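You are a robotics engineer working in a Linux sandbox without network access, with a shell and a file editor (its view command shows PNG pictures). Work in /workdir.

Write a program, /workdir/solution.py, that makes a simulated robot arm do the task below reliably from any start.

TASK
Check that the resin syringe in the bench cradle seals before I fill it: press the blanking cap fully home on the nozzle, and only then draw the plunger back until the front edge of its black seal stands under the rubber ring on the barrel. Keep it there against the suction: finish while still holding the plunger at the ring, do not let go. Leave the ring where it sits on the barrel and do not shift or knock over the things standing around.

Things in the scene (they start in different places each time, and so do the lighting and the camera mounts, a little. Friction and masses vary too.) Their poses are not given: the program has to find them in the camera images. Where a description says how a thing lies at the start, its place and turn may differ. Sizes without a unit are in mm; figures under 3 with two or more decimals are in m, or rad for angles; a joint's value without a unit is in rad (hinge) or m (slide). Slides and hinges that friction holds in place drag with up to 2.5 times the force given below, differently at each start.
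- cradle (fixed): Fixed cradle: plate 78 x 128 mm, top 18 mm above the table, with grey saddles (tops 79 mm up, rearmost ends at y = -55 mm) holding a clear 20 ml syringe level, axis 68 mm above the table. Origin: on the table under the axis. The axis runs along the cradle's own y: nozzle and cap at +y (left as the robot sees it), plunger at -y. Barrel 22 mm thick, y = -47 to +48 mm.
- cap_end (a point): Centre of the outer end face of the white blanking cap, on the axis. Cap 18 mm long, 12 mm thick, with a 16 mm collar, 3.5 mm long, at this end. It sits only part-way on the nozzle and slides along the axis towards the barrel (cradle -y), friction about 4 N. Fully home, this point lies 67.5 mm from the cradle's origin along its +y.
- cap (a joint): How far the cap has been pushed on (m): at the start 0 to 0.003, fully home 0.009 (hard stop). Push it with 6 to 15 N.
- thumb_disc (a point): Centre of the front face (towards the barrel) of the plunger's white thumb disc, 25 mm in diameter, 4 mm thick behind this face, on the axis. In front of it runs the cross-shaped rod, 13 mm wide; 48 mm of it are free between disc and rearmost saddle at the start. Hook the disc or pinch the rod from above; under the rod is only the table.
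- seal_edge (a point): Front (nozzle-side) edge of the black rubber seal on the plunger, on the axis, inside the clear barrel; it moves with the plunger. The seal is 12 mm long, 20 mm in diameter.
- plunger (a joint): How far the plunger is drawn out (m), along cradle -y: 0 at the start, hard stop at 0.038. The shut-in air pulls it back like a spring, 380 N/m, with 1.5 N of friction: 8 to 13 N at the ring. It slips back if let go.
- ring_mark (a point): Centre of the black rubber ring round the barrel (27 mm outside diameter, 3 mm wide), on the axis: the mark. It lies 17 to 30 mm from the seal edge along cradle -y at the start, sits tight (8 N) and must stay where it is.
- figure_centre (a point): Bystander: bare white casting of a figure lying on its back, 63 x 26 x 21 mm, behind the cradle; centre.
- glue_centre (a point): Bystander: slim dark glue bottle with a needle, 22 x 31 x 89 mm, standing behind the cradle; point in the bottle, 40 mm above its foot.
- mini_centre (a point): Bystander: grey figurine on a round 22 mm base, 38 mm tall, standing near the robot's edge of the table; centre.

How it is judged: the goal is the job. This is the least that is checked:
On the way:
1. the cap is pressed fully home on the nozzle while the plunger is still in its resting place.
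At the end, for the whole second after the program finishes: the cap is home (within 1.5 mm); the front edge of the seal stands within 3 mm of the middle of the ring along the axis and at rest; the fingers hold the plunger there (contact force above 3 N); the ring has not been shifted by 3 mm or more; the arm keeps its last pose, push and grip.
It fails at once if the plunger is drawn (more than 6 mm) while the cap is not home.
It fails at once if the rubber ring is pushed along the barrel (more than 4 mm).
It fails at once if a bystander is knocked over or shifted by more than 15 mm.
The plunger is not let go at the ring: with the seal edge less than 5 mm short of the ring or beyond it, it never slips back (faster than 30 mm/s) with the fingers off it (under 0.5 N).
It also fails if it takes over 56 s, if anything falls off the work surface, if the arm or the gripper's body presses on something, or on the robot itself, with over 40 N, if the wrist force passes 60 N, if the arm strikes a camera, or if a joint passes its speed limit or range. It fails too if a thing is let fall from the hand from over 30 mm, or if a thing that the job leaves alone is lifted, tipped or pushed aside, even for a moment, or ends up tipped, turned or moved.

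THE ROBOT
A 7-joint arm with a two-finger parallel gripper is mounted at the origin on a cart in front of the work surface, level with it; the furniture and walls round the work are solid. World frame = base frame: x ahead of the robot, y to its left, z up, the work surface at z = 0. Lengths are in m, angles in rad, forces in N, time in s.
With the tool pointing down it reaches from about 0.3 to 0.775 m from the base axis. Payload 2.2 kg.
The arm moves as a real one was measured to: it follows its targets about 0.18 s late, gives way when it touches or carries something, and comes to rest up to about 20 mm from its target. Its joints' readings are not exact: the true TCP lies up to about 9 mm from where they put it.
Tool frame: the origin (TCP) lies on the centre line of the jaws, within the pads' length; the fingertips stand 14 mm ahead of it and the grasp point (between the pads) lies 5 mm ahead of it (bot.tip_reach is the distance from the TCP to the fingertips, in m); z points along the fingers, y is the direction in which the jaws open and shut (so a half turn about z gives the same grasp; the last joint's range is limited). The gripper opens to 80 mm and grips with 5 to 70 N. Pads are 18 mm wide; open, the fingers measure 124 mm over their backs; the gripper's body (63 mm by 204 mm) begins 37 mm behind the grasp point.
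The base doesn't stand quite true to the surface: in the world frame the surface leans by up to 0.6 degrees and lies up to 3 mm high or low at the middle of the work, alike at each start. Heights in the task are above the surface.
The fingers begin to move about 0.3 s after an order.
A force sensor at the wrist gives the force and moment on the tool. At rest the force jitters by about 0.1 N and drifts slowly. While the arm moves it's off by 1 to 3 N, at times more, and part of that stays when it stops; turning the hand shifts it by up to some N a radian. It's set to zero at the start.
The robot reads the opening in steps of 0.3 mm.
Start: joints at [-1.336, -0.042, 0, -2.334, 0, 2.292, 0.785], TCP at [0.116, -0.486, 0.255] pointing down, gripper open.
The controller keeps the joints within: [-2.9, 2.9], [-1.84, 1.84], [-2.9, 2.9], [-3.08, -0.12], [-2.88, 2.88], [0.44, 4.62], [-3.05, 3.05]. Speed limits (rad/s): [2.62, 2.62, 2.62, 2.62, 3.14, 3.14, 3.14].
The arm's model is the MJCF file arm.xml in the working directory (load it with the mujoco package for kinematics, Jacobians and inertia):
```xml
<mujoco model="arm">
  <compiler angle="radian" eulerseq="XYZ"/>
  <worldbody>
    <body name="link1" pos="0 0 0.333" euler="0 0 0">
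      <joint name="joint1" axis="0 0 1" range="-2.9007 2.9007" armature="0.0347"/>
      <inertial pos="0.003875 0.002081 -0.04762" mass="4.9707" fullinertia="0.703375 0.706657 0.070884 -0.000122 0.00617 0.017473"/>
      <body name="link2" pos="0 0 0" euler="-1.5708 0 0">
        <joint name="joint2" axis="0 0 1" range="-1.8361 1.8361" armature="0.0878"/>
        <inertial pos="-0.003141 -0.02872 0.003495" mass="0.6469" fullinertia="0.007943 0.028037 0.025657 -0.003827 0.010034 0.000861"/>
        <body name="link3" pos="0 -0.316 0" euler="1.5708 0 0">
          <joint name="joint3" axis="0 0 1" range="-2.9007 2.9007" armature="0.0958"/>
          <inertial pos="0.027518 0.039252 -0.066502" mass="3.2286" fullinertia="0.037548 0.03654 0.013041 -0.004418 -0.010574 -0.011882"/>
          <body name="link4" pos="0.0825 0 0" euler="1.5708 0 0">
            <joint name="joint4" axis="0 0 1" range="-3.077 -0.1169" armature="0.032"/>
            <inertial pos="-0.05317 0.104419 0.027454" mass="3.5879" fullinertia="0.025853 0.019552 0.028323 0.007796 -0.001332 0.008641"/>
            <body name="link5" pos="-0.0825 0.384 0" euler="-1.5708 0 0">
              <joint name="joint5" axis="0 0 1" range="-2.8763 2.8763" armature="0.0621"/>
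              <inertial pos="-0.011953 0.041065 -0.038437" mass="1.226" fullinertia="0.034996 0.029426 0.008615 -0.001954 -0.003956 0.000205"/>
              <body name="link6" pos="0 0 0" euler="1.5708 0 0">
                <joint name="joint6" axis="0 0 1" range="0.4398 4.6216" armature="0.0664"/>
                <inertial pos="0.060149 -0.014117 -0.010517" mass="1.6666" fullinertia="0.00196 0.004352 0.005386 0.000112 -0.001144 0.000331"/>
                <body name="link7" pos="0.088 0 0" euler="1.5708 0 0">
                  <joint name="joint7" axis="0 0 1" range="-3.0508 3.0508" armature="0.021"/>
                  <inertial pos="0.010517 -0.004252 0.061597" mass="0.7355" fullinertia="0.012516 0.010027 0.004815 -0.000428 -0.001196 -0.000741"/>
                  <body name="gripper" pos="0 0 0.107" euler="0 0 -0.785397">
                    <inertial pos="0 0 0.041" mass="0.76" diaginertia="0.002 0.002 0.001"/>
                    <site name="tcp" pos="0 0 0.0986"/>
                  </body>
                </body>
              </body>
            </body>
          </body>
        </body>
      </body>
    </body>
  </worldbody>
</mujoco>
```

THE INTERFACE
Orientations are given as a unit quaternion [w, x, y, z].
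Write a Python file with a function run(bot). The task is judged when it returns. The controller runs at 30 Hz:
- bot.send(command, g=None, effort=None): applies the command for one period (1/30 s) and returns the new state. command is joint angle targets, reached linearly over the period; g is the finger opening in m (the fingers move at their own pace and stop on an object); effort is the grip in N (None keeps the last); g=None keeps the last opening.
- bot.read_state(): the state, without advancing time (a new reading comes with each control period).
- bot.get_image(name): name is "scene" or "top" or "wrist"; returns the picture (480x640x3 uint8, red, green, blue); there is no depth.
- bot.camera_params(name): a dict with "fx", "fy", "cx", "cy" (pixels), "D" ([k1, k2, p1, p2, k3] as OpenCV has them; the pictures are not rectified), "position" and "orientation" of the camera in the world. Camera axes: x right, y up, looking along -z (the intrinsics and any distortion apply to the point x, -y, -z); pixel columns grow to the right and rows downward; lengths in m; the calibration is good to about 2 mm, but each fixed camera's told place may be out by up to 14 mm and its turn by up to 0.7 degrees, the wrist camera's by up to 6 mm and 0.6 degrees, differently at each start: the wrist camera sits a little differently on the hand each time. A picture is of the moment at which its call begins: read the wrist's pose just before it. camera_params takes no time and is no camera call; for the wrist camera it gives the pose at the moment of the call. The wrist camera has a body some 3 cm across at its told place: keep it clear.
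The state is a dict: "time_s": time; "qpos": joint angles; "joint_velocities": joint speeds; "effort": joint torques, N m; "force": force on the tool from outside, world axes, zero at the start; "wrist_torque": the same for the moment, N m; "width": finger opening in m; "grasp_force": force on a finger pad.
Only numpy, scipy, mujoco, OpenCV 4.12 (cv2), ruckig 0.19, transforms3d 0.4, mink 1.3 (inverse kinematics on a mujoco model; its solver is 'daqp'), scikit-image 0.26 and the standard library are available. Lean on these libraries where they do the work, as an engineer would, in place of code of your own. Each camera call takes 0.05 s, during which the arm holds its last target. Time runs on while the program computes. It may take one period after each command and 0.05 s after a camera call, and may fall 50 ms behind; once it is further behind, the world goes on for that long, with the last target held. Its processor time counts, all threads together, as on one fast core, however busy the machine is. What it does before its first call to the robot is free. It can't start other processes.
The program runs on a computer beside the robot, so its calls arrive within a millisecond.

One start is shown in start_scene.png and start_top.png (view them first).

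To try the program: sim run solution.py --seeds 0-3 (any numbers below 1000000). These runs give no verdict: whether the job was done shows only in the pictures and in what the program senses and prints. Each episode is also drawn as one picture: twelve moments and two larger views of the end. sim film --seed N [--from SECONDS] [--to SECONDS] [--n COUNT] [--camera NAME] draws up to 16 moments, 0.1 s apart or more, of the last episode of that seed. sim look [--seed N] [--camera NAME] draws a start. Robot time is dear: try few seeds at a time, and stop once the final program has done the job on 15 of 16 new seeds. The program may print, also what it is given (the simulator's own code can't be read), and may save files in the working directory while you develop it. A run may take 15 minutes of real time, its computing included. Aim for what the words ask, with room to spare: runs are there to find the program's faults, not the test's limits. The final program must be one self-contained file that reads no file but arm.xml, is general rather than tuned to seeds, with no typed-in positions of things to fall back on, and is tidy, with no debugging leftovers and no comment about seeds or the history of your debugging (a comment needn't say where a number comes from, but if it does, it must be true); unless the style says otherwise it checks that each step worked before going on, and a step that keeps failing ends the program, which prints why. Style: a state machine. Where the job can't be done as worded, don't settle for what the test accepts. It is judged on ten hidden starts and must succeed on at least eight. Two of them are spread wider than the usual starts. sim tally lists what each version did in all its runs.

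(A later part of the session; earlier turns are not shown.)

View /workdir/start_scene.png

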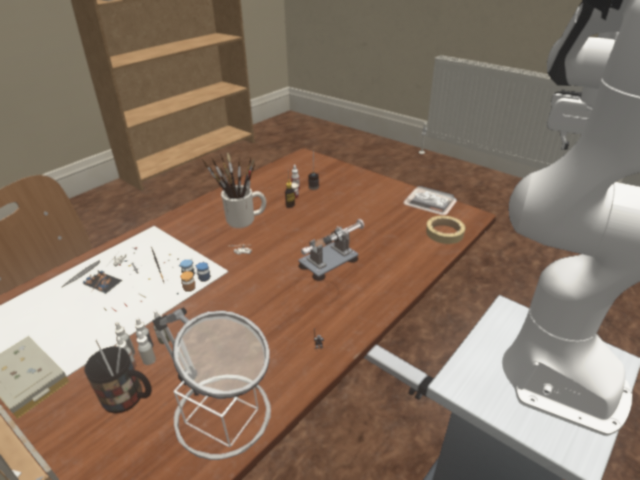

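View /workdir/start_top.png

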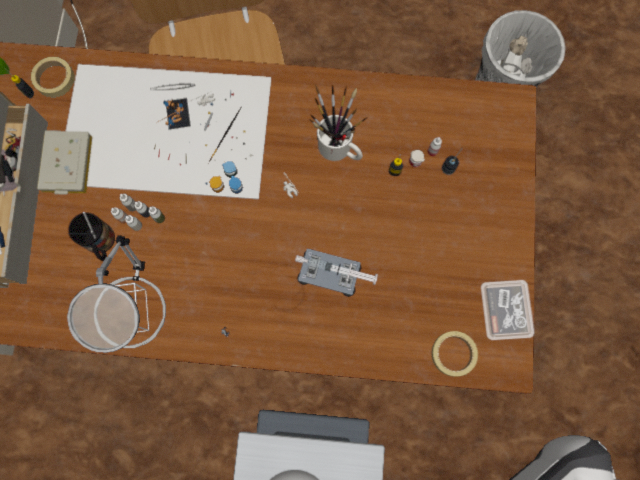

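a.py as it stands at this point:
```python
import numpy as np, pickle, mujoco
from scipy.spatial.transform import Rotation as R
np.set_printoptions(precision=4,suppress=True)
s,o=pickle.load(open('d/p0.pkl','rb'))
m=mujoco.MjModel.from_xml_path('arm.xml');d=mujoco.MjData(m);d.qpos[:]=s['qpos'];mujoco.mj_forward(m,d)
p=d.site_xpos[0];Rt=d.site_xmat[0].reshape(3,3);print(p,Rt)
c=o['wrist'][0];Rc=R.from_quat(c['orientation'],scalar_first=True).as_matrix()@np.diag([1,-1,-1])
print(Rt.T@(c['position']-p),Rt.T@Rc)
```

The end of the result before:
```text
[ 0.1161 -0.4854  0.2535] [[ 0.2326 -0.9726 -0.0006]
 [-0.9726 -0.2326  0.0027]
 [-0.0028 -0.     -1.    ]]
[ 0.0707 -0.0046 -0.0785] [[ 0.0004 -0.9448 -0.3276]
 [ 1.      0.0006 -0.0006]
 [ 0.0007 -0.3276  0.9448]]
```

```bash
cd /workdir; cat > lib0.py <<'E'
import numpy as np, cv2, mujoco, mink, ruckig
from scipy.spatial.transform import Rotation
DT=1/30
class Camera:
    def __init__(s,p):
        s.K=np.array([[p['fx'],0,p['cx']],[0,p['fy'],p['cy']],[0,0,1.]]); s.D=np.array(p['D'],float)
        s.pos=np.array(p['position'],float)
        s.R=Rotation.from_quat(p['orientation'],scalar_first=True).as_matrix()@np.diag([1.,-1,-1])
    def project(s,P):
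        c=(np.asarray(P)-s.pos)@s.R
        n=c[...,:2]/c[...,2:]
        r2=(n*n).sum(-1,keepdims=True)
        return n*(1+s.D[0]*r2)*[s.K[0,0],s.K[1,1]]+s.K[:2,2]
def find_cradle(img,cam):
    step=0.002
    xs=np.arange(0.25,0.85,step);ys=np.arange(-0.40,0.40,step)
    X,Y=np.meshgrid(xs,ys,indexing='ij')
    uv=cam.project(np.stack([X,Y,np.full_like(X,0.018)],-1)).astype(np.float32)
    f=cv2.remap(img,uv,None,cv2.INTER_LINEAR).astype(np.float32)
    warm=(f[...,0]-f[...,2])/(f.sum(-1)+30)
    grey=np.clip(1-warm/np.median(warm),0,1).astype(np.float32)
    g=np.arange(-50,51)*step
    U,V=np.meshgrid(g,g,indexing='ij')
    best=(-1,)
    for yaw in np.radians(np.arange(-60,61,3)):
        a=np.abs(U*np.cos(yaw)+V*np.sin(yaw));b=np.abs(-U*np.sin(yaw)+V*np.cos(yaw))
        inn=(a<0.039)&(b<0.064); out=(a<0.055)&(b<0.080)&~inn
        t=(inn/inn.sum()-out/out.sum()).astype(np.float32)
        _,v,_,l=cv2.minMaxLoc(cv2.matchTemplate(grey,t,cv2.TM_CCORR))
        if v>best[0]: best=(v,xs[l[1]+50],ys[l[0]+50],yaw)
    return best
def tool_R(yaw,tilt=0):
    return Rotation.from_euler('ZYX',[yaw+np.pi/2,-tilt,np.pi]).as_matrix()
class Kin:
    def __init__(s):
        s.m=mujoco.MjModel.from_xml_path('arm.xml'); s.c=mink.Configuration(s.m); s.d=mujoco.MjData(s.m)
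        s.t=mink.FrameTask('tcp','site',1.,1.); s.p=mink.PostureTask(s.m,cost=[0,0,0.01,0,0,0,0]); s.p.set_target(np.zeros(7))
    def fk(s,q):
        s.d.qpos[:]=q; mujoco.mj_kinematics(s.m,s.d); return s.d.site_xpos[0].copy(),s.d.site_xmat[0].reshape(3,3).copy()
    def ik(s,p,R,q,n=3):
        s.c.update(q); s.t.set_target(mink.SE3.from_rotation_and_translation(mink.SO3.from_matrix(R),p))
        for _ in range(n): s.c.integrate_inplace(mink.solve_ik(s.c,[s.t,s.p],1.,'daqp',damping=1e-6),1.)
        return s.c.q.copy()
E
cat > a.py <<'E'
from lib0 import *
import pickle,time
s,o=pickle.load(open('d/p0.pkl','rb'))
cam=Camera(o['top'][0])
t=time.process_time();print(find_cradle(o['top'][1],cam),time.process_time()-t)
for i in (1,2,3): print(find_cradle(cv2.imread(f'pics/look_{i}.png')[...,::-1].copy(),cam))
k=Kin();t=time.process_time();q=k.ik(np.array([.5,0,.2]),tool_R(0),np.array([0,0,0,-2.2,0,2.2,-.8]),20);print(q,k.fk(q),time.process_time()-t,tool_R(0,.3))
E
python a.py
cat > p1.py <<'E'
from lib0 import *
import pickle
def run(bot):
    k=Kin(); log=[]; pics=[]
    top=(bot.camera_params('top'),bot.get_image('top'))
    _,x,y,yaw=find_cradle(top[1],Camera(top[0])); print(x,y,yaw)
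    o=np.array([x,y,0]); ax=np.array([-np.sin(yaw),np.cos(yaw),0]); Z=np.array([0,0,1.])
    q=bot.read_state()['qpos'].copy()
    def send(c,g=None):
        s=bot.send(c,g); log.append((c.copy(),s)); return s
    def mj(q1,T,g=None,hold=1.0):
        nonlocal q
        n=int(T*30)
        for i in range(1,n+1):
            u=i/n; send(q+(q1-q)*(10*u**3-15*u**4+6*u**5),g)
        q=q1
        for i in range(int(hold*30)): send(q,g)
    def pic():
        s=bot.read_state(); pics.append((s,bot.camera_params('wrist'),bot.get_image('wrist')))
        print(s['time_s'],k.fk(s['qpos'])[0]-k.fk(q)[0],s['qpos']-q,s['force'])
    R=tool_R(yaw)
    pic()
    q1=k.ik(o-0.01*ax+Z*.23,R,np.array([0,0,0,-2.2,0,2.2,-.8]),20)
    mj(q1,3.0);pic()
    mj(k.ik(o-0.02*ax+Z*.16,R,q,5),1.2);pic()
    mj(k.ik(o-0.075*ax+Z*.125,R,q,5),1.2);pic()
    mj(q,0.1,g=0.03);pic()
    mj(q,0.1,g=0.0);pic()
    # slow ramps: 20 mm each way
    p=o-0.075*ax+Z*.125
    for d in (-0.02*ax,0*ax,np.array([.02,0,0]),0*ax,Z*.02,0*ax):
        mj(k.ik(p+d,R,q,5),1.5,hold=.5)
    mj(k.ik(o+0.03*ax+Z*.125,R,q,5),1.2,g=.08);pic()
    pickle.dump((top,log,pics),open('d/p1.pkl','wb'))
    for i,p in enumerate(pics): cv2.imwrite(f'd/w{i}.png',p[2][...,::-1])
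E
```

```text
(0.8286190629005432, np.float64(0.4700000000000002), np.float64(0.024000000000000354), np.float64(-0.3665191429188092)) 0.30455863999999977
(0.8186875581741333, np.float64(0.5220000000000002), np.float64(0.09000000000000041), np.float64(0.3141592653589793))
(0.8299754858016968, np.float64(0.5400000000000003), np.float64(0.09000000000000041), np.float64(-0.2617993877991494))
(0.8366650342941284, np.float64(0.6300000000000003), np.float64(-0.06199999999999972), np.float64(0.05235987755982989))
[-5.21628183e-06  5.52827140e-02 -2.02142286e-20 -2.37926680e+00
 -1.12920510e-05  2.43454952e+00 -7.85396364e-01] (array([ 5.00000000e-01, -3.80904943e-17,  2.00000000e-01]), array([[-1.38777878e-15,  1.00000000e+00,  1.16304884e-13],
       [ 1.00000000e+00,  1.38777878e-15,  2.88675217e-15],
       [ 2.88675217e-15,  1.16304884e-13, -1.00000000e+00]])) 0.01618949000000036 [[ 1.45716772e-16  1.00000000e+00  1.66533454e-16]
 [ 9.55336489e-01 -1.87350135e-16  2.95520207e-01]
 [ 2.95520207e-01  1.11022302e-16 -9.55336489e-01]]
```

```bash
cd /workdir; sed -i 's/Z\*.125/Z*.135/g' p1.py; sim run p1.py --seeds 1; python -c "
import cv2,numpy as np
a=[cv2.imread(f'd/w{i}.png') for i in range(1,7)]
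cv2.imwrite('z.png',np.vstack([np.hstack(a[:3]),np.hstack(a[3:])]))"
```

View /workdir/z.png

```text
seed 1: stopped at 0.00 s: the program stopped with an error, or used up its computing time (0.0 s)
  peaks (forces smoothed over 0.04 s; joint_speed as a share of its limit): {'wrist_N': 0.0, 'joint_speed': 0.0}
  printed:
    Traceback (most recent call last):
      File "/workdir/p1.py", line 1, in <module>
        from lib0 import *
    ModuleNotFoundError: No module named 'lib0'
1 run
[ WARN:0@0.022] global loadsave.cpp:275 findDecoder imread_('d/w1.png'): can't open/read file: check file path/integrity
[ WARN:0@0.022] global loadsave.cpp:275 findDecoder imread_('d/w2.png'): can't open/read file: check file path/integrity
[ WARN:0@0.022] global loadsave.cpp:275 findDecoder imread_('d/w3.png'): can't open/read file: check file path/integrity
[ WARN:0@0.022] global loadsave.cpp:275 findDecoder imread_('d/w4.png'): can't open/read file: check file path/integrity
[ WARN:0@0.022] global loadsave.cpp:275 findDecoder imread_('d/w5.png'): can't open/read file: check file path/integrity
[ WARN:0@0.022] global loadsave.cpp:275 findDecoder imread_('d/w6.png'): can't open/read file: check file path/integrity
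Traceback (most recent call last):
  File "<string>", line 4, in <module>
    cv2.imwrite('z.png',np.vstack([np.hstack(a[:3]),np.hstack(a[3:])]))
    ~~~~~~~~~~~^^^^^^^^^^^^^^^^^^^^^^^^^^^^^^^^^^^^^^^^^^^^^^^^^^^^^^^^
cv2.error: OpenCV(4.12.0) :-1: error: (-5:Bad argument) in function 'imwrite'
> Overload resolution failed:
>  - img data type = object is not supported
>  - Expected Ptr<cv::UMat> for argument 'img'
```

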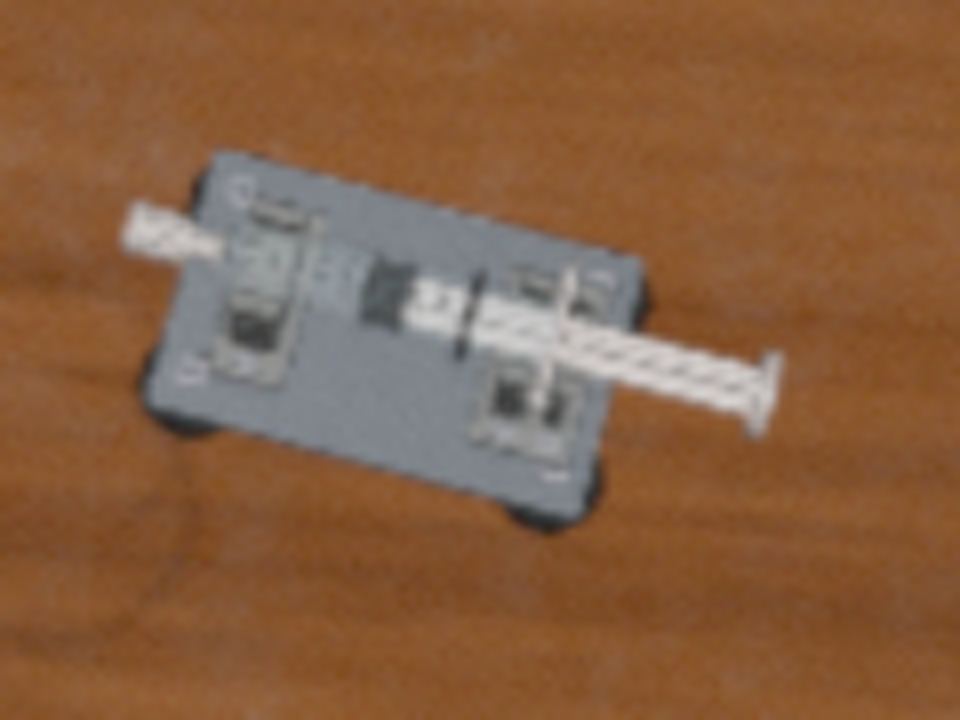

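```bash
cd /workdir; (cat lib0.py; tail -n +2 p1.py) > r.py; sim run r.py --seeds 1; python -c "
import cv2,numpy as np
a=[cv2.imread(f'd/w{i}.png') for i in range(1,7)]
cv2.imwrite('z.png',np.vstack([np.hstack(a[:3]),np.hstack(a[3:])]))"
```

View /workdir/z.png

```text
seed 1: ran (26.5 s)
  peaks (forces smoothed over 0.04 s; joint_speed as a share of its limit): {'wrist_N': 0.76, 'joint_speed': 0.36}
  printed:
    0.4780000000000002 0.08400000000000041 0.3141592653589793
    0.05 [0. 0. 0.] [0. 0. 0. 0. 0. 0. 0.] [-0.01566304 -0.0363906   0.06822948]
    4.1 [-0.00051565  0.0013412  -0.0018708 ] [-2.03591544e-03  8.05021663e-03  4.95311092e-03  7.68991331e-03
      9.78347866e-06 -1.31635074e-02  2.32640494e-02] [-0.78195482  1.070131   -0.13361921]
    6.35 [-0.00142594  0.00444618 -0.00290996] [ 1.08519040e-02  8.72309365e-03 -1.37844072e-03  6.20686183e-03
      8.77926889e-06 -1.09114578e-02  2.71806517e-02] [-0.84305519  0.85614968  0.08438165]
    8.6 [-0.00771137  0.00334356 -0.00221796] [ 1.00755772e-02 -9.09440558e-03 -2.74983508e-03 -1.88145089e-02
      1.12716231e-05 -7.13317928e-04  2.58909986e-02] [-0.63460845  1.05928268  0.12297456]
    9.75 [-0.00771088  0.00334245 -0.00221861] [ 1.00755326e-02 -9.09094587e-03 -2.75198519e-03 -1.88106057e-02
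      1.20412486e-05 -7.17115394e-04  2.58904744e-02] [-0.61083415  0.98655782  0.31042365]
    10.9 [-0.00771059  0.00334624 -0.00221591] [ 1.00798237e-02 -9.09823235e-03 -2.74892105e-03 -1.88137332e-02
      1.39525586e-05 -7.14699188e-04  2.58918355e-02] [-0.61161883  0.98024676  0.25939391]
    25.15 [ 0.00373086  0.00046564 -0.00839291] [ 1.88991823e-03  3.35994338e-02 -2.58950868e-03  2.48570932e-02
      1.16631280e-05 -9.09581729e-03 -1.97429425e-02] [-0.73066695  1.02675772  0.08762406]
seed 1 drawn, picture: /workdir/pics/film_3_1.png
1 run
```

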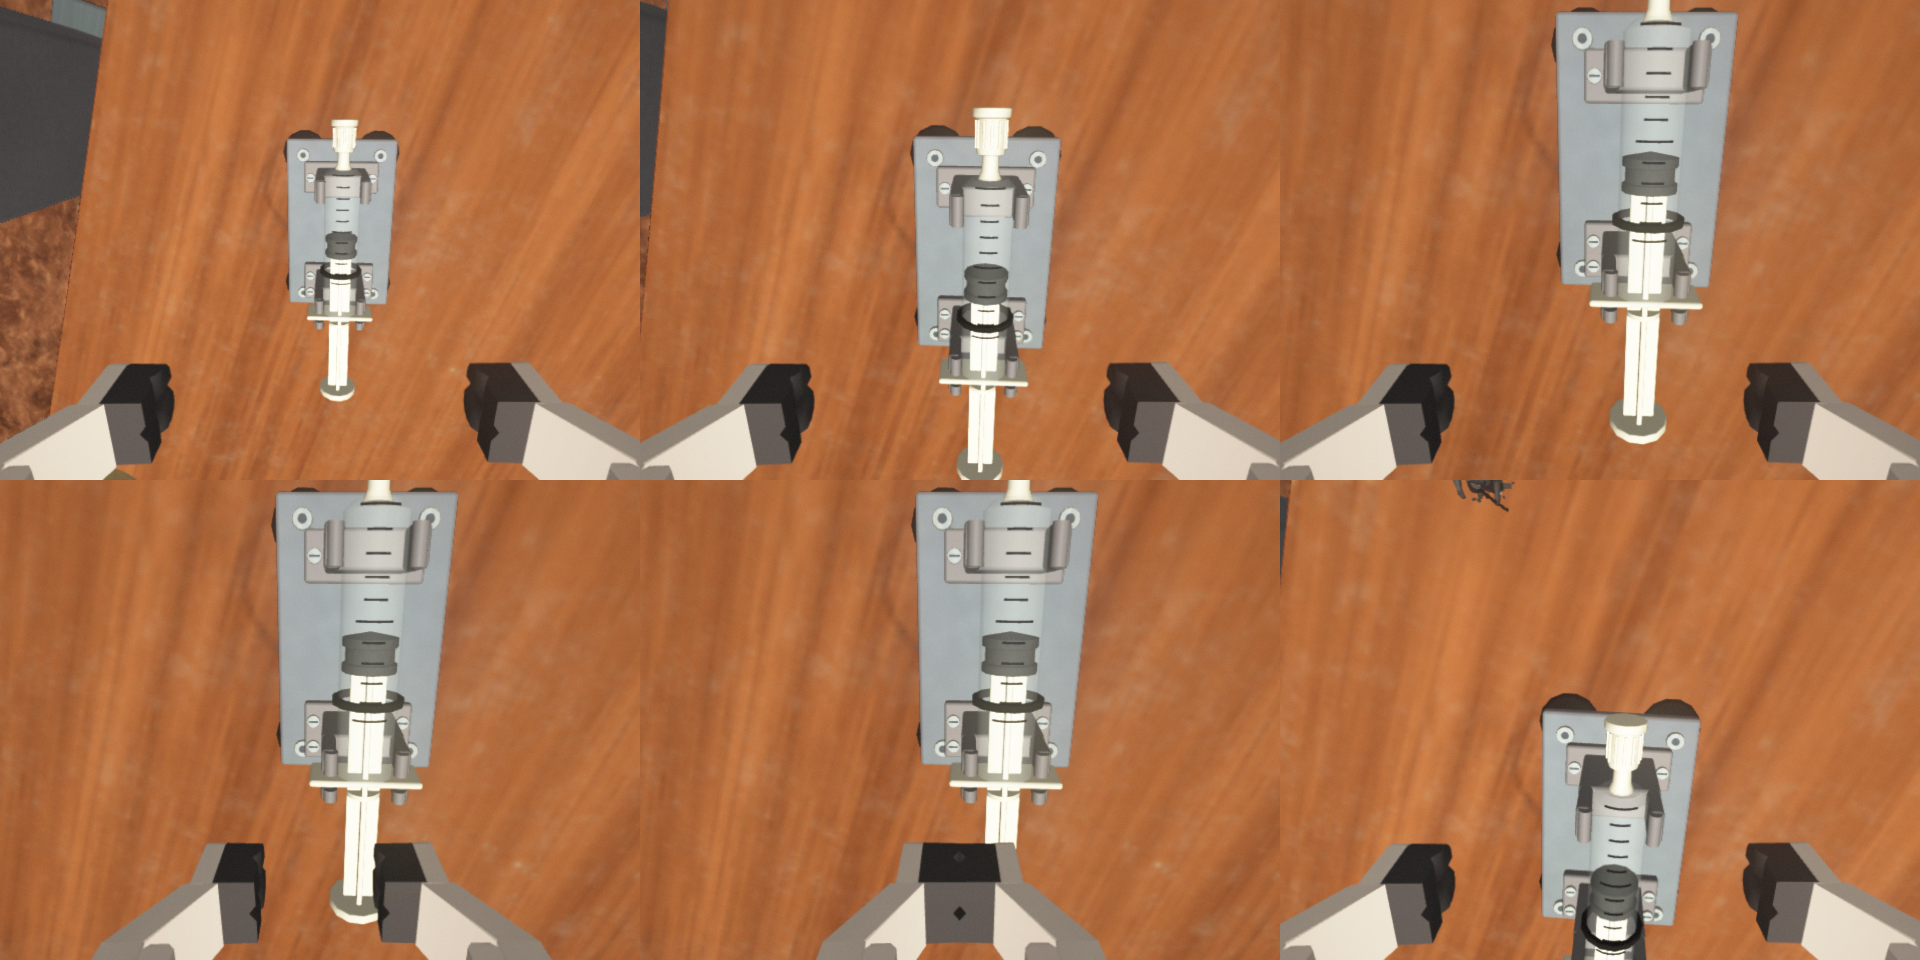

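```bash
cd /workdir; cat > a.py <<'E'
from lib0 import *
import pickle
np.set_printoptions(precision=1,suppress=True,linewidth=200)
top,log,pics=pickle.load(open('d/p1.pkl','rb'))
k=Kin()
for c,s in log[::5]:
    if s['time_s']>8: print(round(s['time_s'],2),k.fk(c)[0]*1e3,(k.fk(s['qpos'])[0]-k.fk(c)[0])*1e3,(s['qpos']-c)*1e3,s['force'],round(s['width']*1e3,1))
np.set_printoptions(precision=4)
for s,c,im in pics:
    p,R=k.fk(s['qpos']);cam=Camera(c);print(R.T@(cam.pos-p),(R.T@cam.R).ravel())
print(c)
a=cv2.resize(pics[2][2][90:480,240:460,::-1],None,fx=3,fy=3,interpolation=cv2.INTER_CUBIC)
b=cv2.resize(pics[3][2][60:450,260:480,::-1],None,fx=3,fy=3,interpolation=cv2.INTER_CUBIC)
c=cv2.resize(pics[5][2][90:480,220:440,::-1],None,fx=3,fy=3,interpolation=cv2.INTER_CUBIC)
cv2.imwrite('z.png',np.hstack([a,b,c]))
E
python a.py; python -c "import matplotlib"
```

View /workdir/z.png

View /workdir/pics/film_3_1.png

```text
8.07 [501.2  12.7 135. ] [-7.7  3.3 -2.2] [ 10.1  -9.1  -2.7 -18.8   0.   -0.7  25.9] [-0.6  1.1  0.2] 80.6
8.23 [501.2  12.7 135. ] [-7.7  3.3 -2.2] [ 10.1  -9.1  -2.7 -18.8   0.   -0.7  25.9] [-0.6  1.   0.1] 80.6
8.4 [501.2  12.7 135. ] [-7.7  3.3 -2.2] [ 10.1  -9.1  -2.7 -18.8   0.   -0.7  25.9] [-0.5  1.   0.2] 80.6
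8.57 [501.2  12.7 135. ] [-7.7  3.3 -2.2] [ 10.1  -9.1  -2.7 -18.8   0.   -0.7  25.9] [-0.7  1.   0.2] 80.6
8.78 [501.2  12.7 135. ] [-7.7  3.3 -2.2] [ 10.1  -9.1  -2.7 -18.8   0.   -0.7  25.9] [-0.7  1.   0.2] 80.6
8.95 [501.2  12.7 135. ] [-7.7  3.3 -2.2] [ 10.1  -9.1  -2.8 -18.8   0.   -0.7  25.9] [-0.6  1.   0.2] 80.6
9.12 [501.2  12.7 135. ] [-7.7  3.3 -2.2] [ 10.1  -9.1  -2.7 -18.8   0.   -0.7  25.9] [-0.6  1.   0.2] 68.0
9.28 [501.2  12.7 135. ] [-7.7  3.3 -2.2] [ 10.1  -9.1  -2.7 -18.8   0.   -0.7  25.9] [-0.6  1.1  0.2] 51.6
9.45 [501.2  12.7 135. ] [-7.7  3.3 -2.2] [ 10.1  -9.1  -2.7 -18.8   0.   -0.7  25.9] [-0.7  1.   0.3] 34.8
9.62 [501.2  12.7 135. ] [-7.7  3.3 -2.2] [ 10.1  -9.1  -2.8 -18.8   0.   -0.7  25.9] [-0.6  1.1  0.2] 30.2
9.83 [501.2  12.7 135. ] [-7.7  3.3 -2.2] [ 10.1  -9.1  -2.7 -18.8   0.   -0.7  25.9] [-0.6  1.   0.2] 30.0
10.0 [501.2  12.7 135. ] [-7.7  3.3 -2.2] [ 10.1  -9.1  -2.8 -18.8   0.   -0.7  25.9] [-0.6  1.   0.2] 30.0
10.17 [501.2  12.7 135. ] [-7.7  3.3 -2.2] [ 10.1  -9.1  -2.7 -18.8   0.   -0.7  25.9] [-0.7  1.   0.3] 26.5
10.33 [501.2  12.7 135. ] [-7.7  3.3 -2.2] [ 10.1  -9.1  -2.8 -18.8   0.   -0.7  25.9] [-0.6  1.   0.1] 10.9
10.5 [501.2  12.7 135. ] [-7.7  3.3 -2.2] [ 10.1  -9.1  -2.7 -18.8   0.   -0.7  25.9] [-0.7  1.   0.2] 0.6
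10.67 [501.2  12.7 135. ] [-7.7  3.3 -2.2] [ 10.1  -9.1  -2.7 -18.8   0.   -0.7  25.9] [-0.6  1.1  0.3] 0.6
10.83 [501.2  12.7 135. ] [-7.7  3.3 -2.2] [ 10.1  -9.1  -2.7 -18.8   0.   -0.7  25.9] [-0.6  0.9  0.1] 0.6
11.05 [501.2  12.6 135. ] [-7.7  3.4 -2.2] [ 10.2  -9.1  -2.7 -18.9   0.   -0.7  26. ] [-0.6  1.1  0.2] 0.6
11.22 [501.5  11.9 135. ] [-8.   4.1 -2.2] [ 11.7  -9.7  -2.7 -19.7   0.   -0.4  27.4] [-0.6  1.1  0.3] 0.6
11.38 [502.1   9.9 135. ] [-8.5  6.1 -2.1] [ 15.6 -11.1  -2.7 -21.6   0.    0.4  30.8] [-0.5  1.1  0.2] 0.6
11.55 [503.2   6.7 135. ] [-9.1  8.1 -1.8] [ 19.5 -13.3  -2.7 -24.1   0.    1.6  34.2] [-0.7  1.   0.3] 0.6
11.72 [504.5   2.8 135. ] [-9.3  8.8 -1.6] [ 20.7 -14.8  -2.7 -26.    0.    3.1  35.4] [-0.7  0.7  0.1] 0.6
11.88 [505.7  -1.  135. ] [-9.2  8.5 -1.6] [ 20.  -14.9  -2.7 -26.6   0.    4.6  34.9] [-0.9  1.2  0.3] 0.6
12.05 [506.6  -4.  135. ] [-8.8  7.6 -1.8] [ 18.1 -13.9  -2.7 -26.    0.    5.7  33.2] [-0.5  0.9  0. ] 0.6
12.22 [507.2  -5.8 135. ] [-8.2  6.3 -1.9] [ 15.4 -12.6  -2.8 -24.6   0.    6.4  30.6] [-0.5  1.1  0.2] 0.6
12.38 [507.4  -6.3 135. ] [-7.7  5.1 -2. ] [ 12.9 -11.2  -2.7 -23.    0.    6.6  28.1] [-0.7  0.9 -0. ] 0.6
12.55 [507.4  -6.4 135. ] [-7.4  4.6 -2.1] [ 11.9 -10.4  -2.7 -22.1   0.    6.6  27.1] [-0.7  1.   0.3] 0.6
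12.72 [507.4  -6.4 135. ] [-7.3  4.6 -2.1] [ 11.9 -10.3  -2.7 -21.9   0.    6.6  27. ] [-0.9  1.1  0.3] 0.6
12.88 [507.4  -6.4 135. ] [-7.3  4.6 -2.1] [ 11.9 -10.3  -2.7 -21.9   0.    6.6  27. ] [-0.8  1.1  0.3] 0.6
13.05 [507.3  -6.3 135. ] [-7.3  4.5 -2.1] [ 11.8 -10.2  -2.8 -21.9   0.    6.6  26.9] [-0.9  1.1  0.3] 0.6
13.22 [507.1  -5.5 135. ] [-7.1  3.8 -2.1] [ 10.3  -9.7  -2.7 -21.    0.    6.3  25.4] [-0.7  1.   0.3] 0.6
13.38 [506.5  -3.5 135. ] [-6.5  1.7 -2.1] [  6.2  -8.2  -2.7 -18.8   0.    5.5  21.4] [-0.8  1.2  0.3] 0.6
13.55 [505.5  -0.3 135. ] [-5.5 -1.5 -2.1] [ -0.1  -5.9  -2.7 -15.3   0.    4.3  15. ] [-0.8  1.1  0.2] 0.6
13.72 [504.2   3.6 135. ] [-4.2 -4.8 -2.1] [ -6.6  -3.2  -2.7 -11.    0.    2.8   7.3] [-1.   0.8 -0. ] 0.6
13.88 [503.    7.4 135. ] [-3.  -5.5 -2.1] [-7.9 -0.5 -2.7 -6.9  0.   1.3 -0.2] [-0.5  0.7  0. ] 0.6
14.05 [502.   10.4 135. ] [-2.  -4.6 -2.1] [-6.2  1.7 -2.7 -3.6  0.   0.2 -6.2] [-0.6  0.8  0.3] 0.6
14.22 [501.4  12.1 135. ] [-1.4 -3.4 -2.1] [-3.9  2.9 -2.7 -1.6  0.  -0.5 -9.7] [-0.7  0.9  0.1] 0.6
14.38 [501.2  12.7 135. ] [-1.3 -2.4 -2.1] [ -1.8   3.3  -2.8  -1.    0.   -0.7 -10.7] [-0.9  0.9  0.1] 0.6
14.55 [501.2  12.7 135. ] [-1.3 -1.9 -2.1] [ -0.9   3.3  -2.7  -1.    0.   -0.7 -10.8] [-0.9  1.  -0.1] 0.6
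14.72 [501.2  12.7 135. ] [-1.3 -1.9 -2.1] [ -0.9   3.3  -2.7  -1.    0.   -0.7 -10.8] [-0.9  1.   0. ] 0.6
14.88 [501.2  12.7 135. ] [-1.3 -1.9 -2.1] [ -0.9   3.3  -2.7  -1.    0.   -0.7 -10.8] [-0.8  1.  -0.1] 0.6
15.05 [501.2  12.7 135. ] [-1.3 -1.9 -2.1] [ -0.9   3.2  -2.7  -1.2   0.   -0.6 -10.8] [-0.9  1.1 -0.1] 0.6
15.22 [502.   12.7 135. ] [-2.1 -1.9 -2.1] [ -0.8   1.4  -2.7  -4.    0.    0.3 -10.7] [-0.9  1.  -0.1] 0.6
15.38 [504.2  12.7 135. ] [-4.3 -1.9 -2.1] [ -0.7  -3.3  -2.7 -11.4   0.    3.  -10.6] [-0.8  0.9 -0. ] 0.6
15.55 [507.6  12.7 135. ] [-7.7 -1.9 -2.1] [ -0.6 -10.9  -2.8 -23.1   0.    7.1 -10.5] [-0.8  0.9 -0.1] 0.6
15.72 [511.7  12.7 135.1] [-11.2  -1.9  -2. ] [ -0.4 -19.4  -2.7 -36.    0.   12.2 -10.3] [-1.   1.1 -0.2] 0.6
15.88 [515.6  12.7 135. ] [-12.   -1.9  -1.6] [ -0.2 -23.1  -2.7 -41.3   0.   17.1 -10.1] [-1.   0.9  0.1] 0.6
16.05 [518.8  12.7 135. ] [-10.9  -1.8  -1.7] [ -0.  -21.1  -2.7 -39.9   0.   21.   -9.9] [-0.9  0.9 -0.1] 0.6
16.22 [520.6  12.7 135. ] [-9.  -1.7 -2.3] [  0.1 -16.3  -2.7 -35.1   0.   23.3  -9.8] [-1.   0.9 -0. ] 0.6
16.38 [521.2  12.7 135. ] [-7.2 -1.6 -2.7] [  0.1 -11.4  -2.7 -29.6   0.   24.   -9.8] [-0.6  0.9  0.1] 0.6
16.55 [521.2  12.7 135. ] [-6.2 -1.6 -3. ] [  0.1  -8.7  -2.7 -26.4   0.   24.   -9.8] [-0.9  1.1 -0. ] 0.6
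16.72 [521.2  12.7 135. ] [-6.  -1.6 -3. ] [  0.1  -8.3  -2.7 -25.9   0.   24.   -9.8] [-0.8  1.1  0.1] 0.6
16.88 [521.2  12.7 135. ] [-6.  -1.6 -3. ] [  0.1  -8.3  -2.7 -25.9   0.   24.   -9.8] [-0.9  0.9  0.1] 0.6
17.05 [521.1  12.7 135. ] [-5.9 -1.6 -3. ] [  0.1  -8.2  -2.7 -25.7   0.   23.9  -9.8] [-0.9  1.   0.2] 0.6
17.22 [520.3  12.7 135. ] [-5.1 -1.6 -3. ] [  0.   -6.4  -2.7 -22.9   0.   23.   -9.8] [-0.9  1.   0.1] 0.6
17.38 [518.2  12.7 135. ] [-3.  -1.6 -3. ] [ -0.1  -1.6  -2.7 -15.5   0.   20.3  -9.9] [-0.9  1.2  0. ] 0.6
17.55 [514.9  12.7 135. ] [ 0.3 -1.6 -3. ] [ -0.2   6.   -2.7  -3.8   0.   16.2 -10.1] [-0.9  1.   0.1] 0.6
17.72 [510.8  12.7 135.1] [ 4.4 -1.6 -3. ] [ -0.4  15.1  -2.7  10.4   0.   11.1 -10.3] [-0.8  1.1  0.1] 0.6
17.88 [506.8  12.7 135. ] [ 7.  -1.6 -4. ] [ -0.6  24.1  -2.7  21.5   0.    6.2 -10.5] [-0.4  1.1  0.4] 0.6
18.05 [503.6  12.7 135. ] [ 7.1 -1.7 -6.2] [ -0.8  31.1  -2.7  26.3   0.    2.3 -10.6] [-0.6  1.2  0. ] 0.6
18.22 [501.8  12.7 135. ] [ 6.3 -1.8 -8.2] [ -0.9  35.3  -2.8  27.2   0.    0.  -10.7] [-0.6  0.8  0.4] 0.6
18.38 [501.2  12.7 135. ] [ 5.2 -1.8 -9.2] [ -0.9  36.3  -2.7  25.7   0.   -0.7 -10.8] [-0.7  1.   0.1] 0.6
18.55 [501.2  12.7 135. ] [ 4.5 -1.8 -9.2] [ -0.9  35.   -2.7  23.8   0.   -0.7 -10.8] [-0.8  1.   0.1] 0.6
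18.72 [501.2  12.7 135. ] [ 4.4 -1.8 -9. ] [ -0.9  34.   -2.7  23.1   0.   -0.7 -10.8] [-0.7  0.9  0.1] 0.6
18.88 [501.2  12.7 135. ] [ 4.4 -1.8 -8.9] [ -0.9  33.9  -2.7  23.    0.   -0.7 -10.8] [-0.6  0.9  0. ] 0.6
19.05 [501.2  12.7 135.1] [ 4.4 -1.8 -9. ] [ -0.9  34.   -2.7  22.9   0.   -0.6 -10.8] [-0.6  1.   0. ] 0.6
19.22 [501.2  12.7 135.8] [ 4.3 -1.8 -9.8] [ -0.9  35.8  -2.7  22.8   0.    1.4 -10.8] [-0.7  0.8  0.1] 0.6
19.38 [501.2  12.7 138. ] [  4.5  -1.8 -11.4] [ -0.9  39.7  -2.7  22.5   0.    6.6 -10.8] [-0.5  0.9 -0.1] 0.6
19.55 [501.3  12.7 141.3] [  5.1  -1.8 -13.1] [ -0.9  44.2  -2.7  21.9   0.   15.  -10.8] [-0.7  0.9 -0.2] 0.6
19.72 [501.3  12.7 145.4] [  5.9  -1.8 -14.3] [ -0.9  47.2  -2.7  20.4   0.   25.  -10.8] [-1.1  0.9  0.1] 0.6
19.88 [501.3  12.7 149.4] [  6.6  -1.8 -14.5] [ -0.9  47.9  -2.7  18.6   0.   32.6 -10.8] [-0.6  0.9 -0.1] 0.6
20.05 [501.2  12.7 152.6] [  6.7  -1.8 -13.5] [ -0.9  45.5  -2.7  18.    0.   31.6 -10.8] [-1.  1. -0.] 0.6
20.22 [501.2  12.7 154.4] [  6.7  -1.8 -11.8] [ -0.9  41.1  -2.8  17.7   0.   28.  -10.8] [-0.9  1.3  0.2] 0.6
20.38 [501.2  12.7 155. ] [  6.6  -1.7 -10.1] [ -0.9  37.   -2.7  17.3   0.   24.6 -10.8] [-0.5  1.   0.1] 0.6
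20.55 [501.2  12.7 155. ] [ 6.5 -1.7 -9.4] [ -0.9  35.1  -2.7  16.8   0.   23.3 -10.8] [-0.7  0.9 -0.1] 0.6
20.72 [501.2  12.7 155. ] [ 6.3 -1.8 -9.5] [ -0.9  35.   -2.8  16.5   0.   23.3 -10.8] [-0.7  0.8 -0. ] 0.6
20.88 [501.2  12.7 155. ] [ 6.3 -1.8 -9.6] [ -0.9  35.   -2.7  16.3   0.   23.3 -10.8] [-0.7  0.8 -0. ] 0.6
21.05 [501.2  12.7 154.9] [ 6.3 -1.8 -9.5] [ -0.9  34.9  -2.8  16.3   0.   23.2 -10.8] [-0.7  0.8  0. ] 0.6
21.22 [501.2  12.7 154.2] [ 6.2 -1.8 -8.8] [ -0.9  33.1  -2.7  16.4   0.   21.2 -10.8] [-0.6  0.8  0.1] 0.6
21.38 [501.2  12.7 152. ] [ 5.9 -1.8 -6.9] [ -0.9  28.1  -2.7  16.1   0.   15.9 -10.8] [-0.7  0.8 -0. ] 0.6
21.55 [501.3  12.7 148.6] [ 4.9 -1.8 -4.2] [ -0.9  20.3  -2.7  14.6   0.    7.6 -10.8] [-0.7  1.2  0.2] 0.6
21.72 [501.3  12.7 144.6] [ 3.3 -1.8 -1.3] [ -0.9  10.8  -2.8  12.    0.   -2.4 -10.8] [-0.7  0.9  0.3] 0.6
21.88 [501.3  12.7 140.6] [ 1.4 -1.9  1.2] [ -0.9   1.6  -2.7   8.6   0.  -12.3 -10.8] [-0.8  0.9  0.1] 0.6
22.05 [501.2  12.7 137.4] [-0.3 -1.9  2.5] [ -0.9  -4.1  -2.8   6.2   0.  -20.  -10.8] [-0.6  0.7  0.1] 0.6
22.22 [501.2  12.7 135.6] [-0.7 -1.9  1.6] [ -0.9  -2.7  -2.7   5.8   0.  -20.1 -10.8] [-0.6  1.   0.2] 0.6
22.38 [501.2  12.7 135. ] [-0.8 -1.9 -0.3] [ -0.9   2.   -2.7   5.8   0.  -16.2 -10.8] [-0.7  0.9  0.1] 0.6
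22.55 [501.2  12.7 135. ] [-0.9 -1.9 -1.4] [ -0.9   4.5  -2.8   5.8   0.  -14.1 -10.8] [-0.7  1.   0.1] 0.6
22.72 [501.2  12.7 135. ] [-0.9 -1.9 -1.4] [ -0.9   4.5  -2.7   5.8   0.  -14.  -10.8] [-0.8  1.   0.2] 0.6
22.88 [501.2  12.7 135. ] [-0.9 -1.9 -1.4] [ -0.9   4.6  -2.7   5.8   0.  -14.  -10.8] [-0.7  1.1  0.2] 0.6
23.05 [501.1  13.2 135. ] [-0.8 -2.5 -1.4] [ -2.    4.8  -2.7   6.2   0.  -14.1 -11.8] [-0.7  1.1  0.2] 0.6
23.22 [499.4  20.7 135. ] [ 0.8 -9.5 -1.4] [-16.1   7.9  -2.7  10.8   0.  -15.7 -26.8] [-0.3  0.6  0.1] 0.6
23.38 [495.   38.9 135. ] [  4.7 -22.   -1.8] [-41.6  15.5  -2.7  21.2   0.  -18.8 -58. ] [-0.6  0.3  0.3] 9.8
23.55 [487.6  64.  135.1] [  9.4 -29.7  -3.4] [-58.7  26.2  -2.7  31.8   0.  -19.8 -76.6] [-0.7  0.3  0.2] 26.2
23.72 [478.9  88.4 135. ] [ 12.5 -27.5  -6. ] [-56.4  36.9  -2.7  38.9   0.  -18.  -75.7] [-1.2  0.4 -0.3] 42.9
23.88 [471.9 105.3 135. ] [ 11.9 -17.8  -8.6] [-37.8  44.   -2.6  40.1   0.  -14.1 -58.6] [-0.6  1.9 -0.3] 59.3
24.05 [468.9 112.1 135. ] [ 7.9 -6.1 -9.5] [-13.1  42.2  -2.6  34.2   0.  -10.7 -35.1] [-0.9  1.8 -0.1] 76.0
24.22 [468.7 112.5 135. ] [ 4.4  0.3 -8.9] [  1.3  36.4  -2.6  27.3   0.   -9.2 -20.7] [-1.   1.6  0.2] 79.8
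24.38 [468.7 112.5 135. ] [ 3.8  0.5 -8.4] [  1.9  33.8  -2.6  25.1   0.   -9.2 -19.8] [-0.7  0.9 -0. ] 80.1
24.55 [468.7 112.5 135. ] [ 3.8  0.5 -8.4] [  1.9  33.6  -2.6  24.9   0.   -9.1 -19.7] [-0.7  1.2 -0.1] 80.1
24.72 [468.7 112.5 135. ] [ 3.7  0.5 -8.4] [  1.9  33.6  -2.6  24.9   0.   -9.1 -19.7] [-0.7  1.3  0. ] 80.1
24.88 [468.7 112.5 135. ] [ 3.7  0.5 -8.4] [  1.9  33.6  -2.6  24.9   0.   -9.1 -19.7] [-0.7  0.9  0. ] 80.1
25.05 [468.7 112.5 135. ] [ 3.7  0.5 -8.4] [  1.9  33.6  -2.6  24.9   0.   -9.1 -19.7] [-0.7  1.   0. ] 80.1
[ 0.0707 -0.0046 -0.0785] [ 0.0004 -0.9448 -0.3276  1.      0.0006 -0.0006  0.0007 -0.3276  0.9448]
[ 0.0707 -0.0046 -0.0785] [ 0.0004 -0.9448 -0.3276  1.      0.0006 -0.0006  0.0007 -0.3276  0.9448]
[ 0.0707 -0.0046 -0.0785] [ 0.0004 -0.9448 -0.3276  1.      0.0006 -0.0006  0.0007 -0.3276  0.9448]
[ 0.0707 -0.0046 -0.0785] [ 0.0004 -0.9448 -0.3276  1.      0.0006 -0.0006  0.0007 -0.3276  0.9448]
[ 0.0707 -0.0046 -0.0785] [ 0.0004 -0.9448 -0.3276  1.      0.0006 -0.0006  0.0007 -0.3276  0.9448]
[ 0.0707 -0.0046 -0.0785] [ 0.0004 -0.9448 -0.3276  1.      0.0006 -0.0006  0.0007 -0.3276  0.9448]
[ 0.0707 -0.0046 -0.0785] [ 0.0004 -0.9448 -0.3276  1.      0.0006 -0.0006  0.0007 -0.3276  0.9448]
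{'fx': 400.6270870282395, 'fy': 400.6270870282395, 'cx': 315.6956730491943, 'cy': 240.5802593251157, 'D': array([0.0126, 0.    , 0.    , 0.    , 0.    ]), 'position': array([0.4463, 0.1787, 0.2052]), 'orientation': array([ 0.9722, -0.1647, -0.0185,  0.1653])}
Traceback (most recent call last):
  File "<string>", line 1, in <module>
    import matplotlib
ModuleNotFoundError: No module named 'matplotlib'
```

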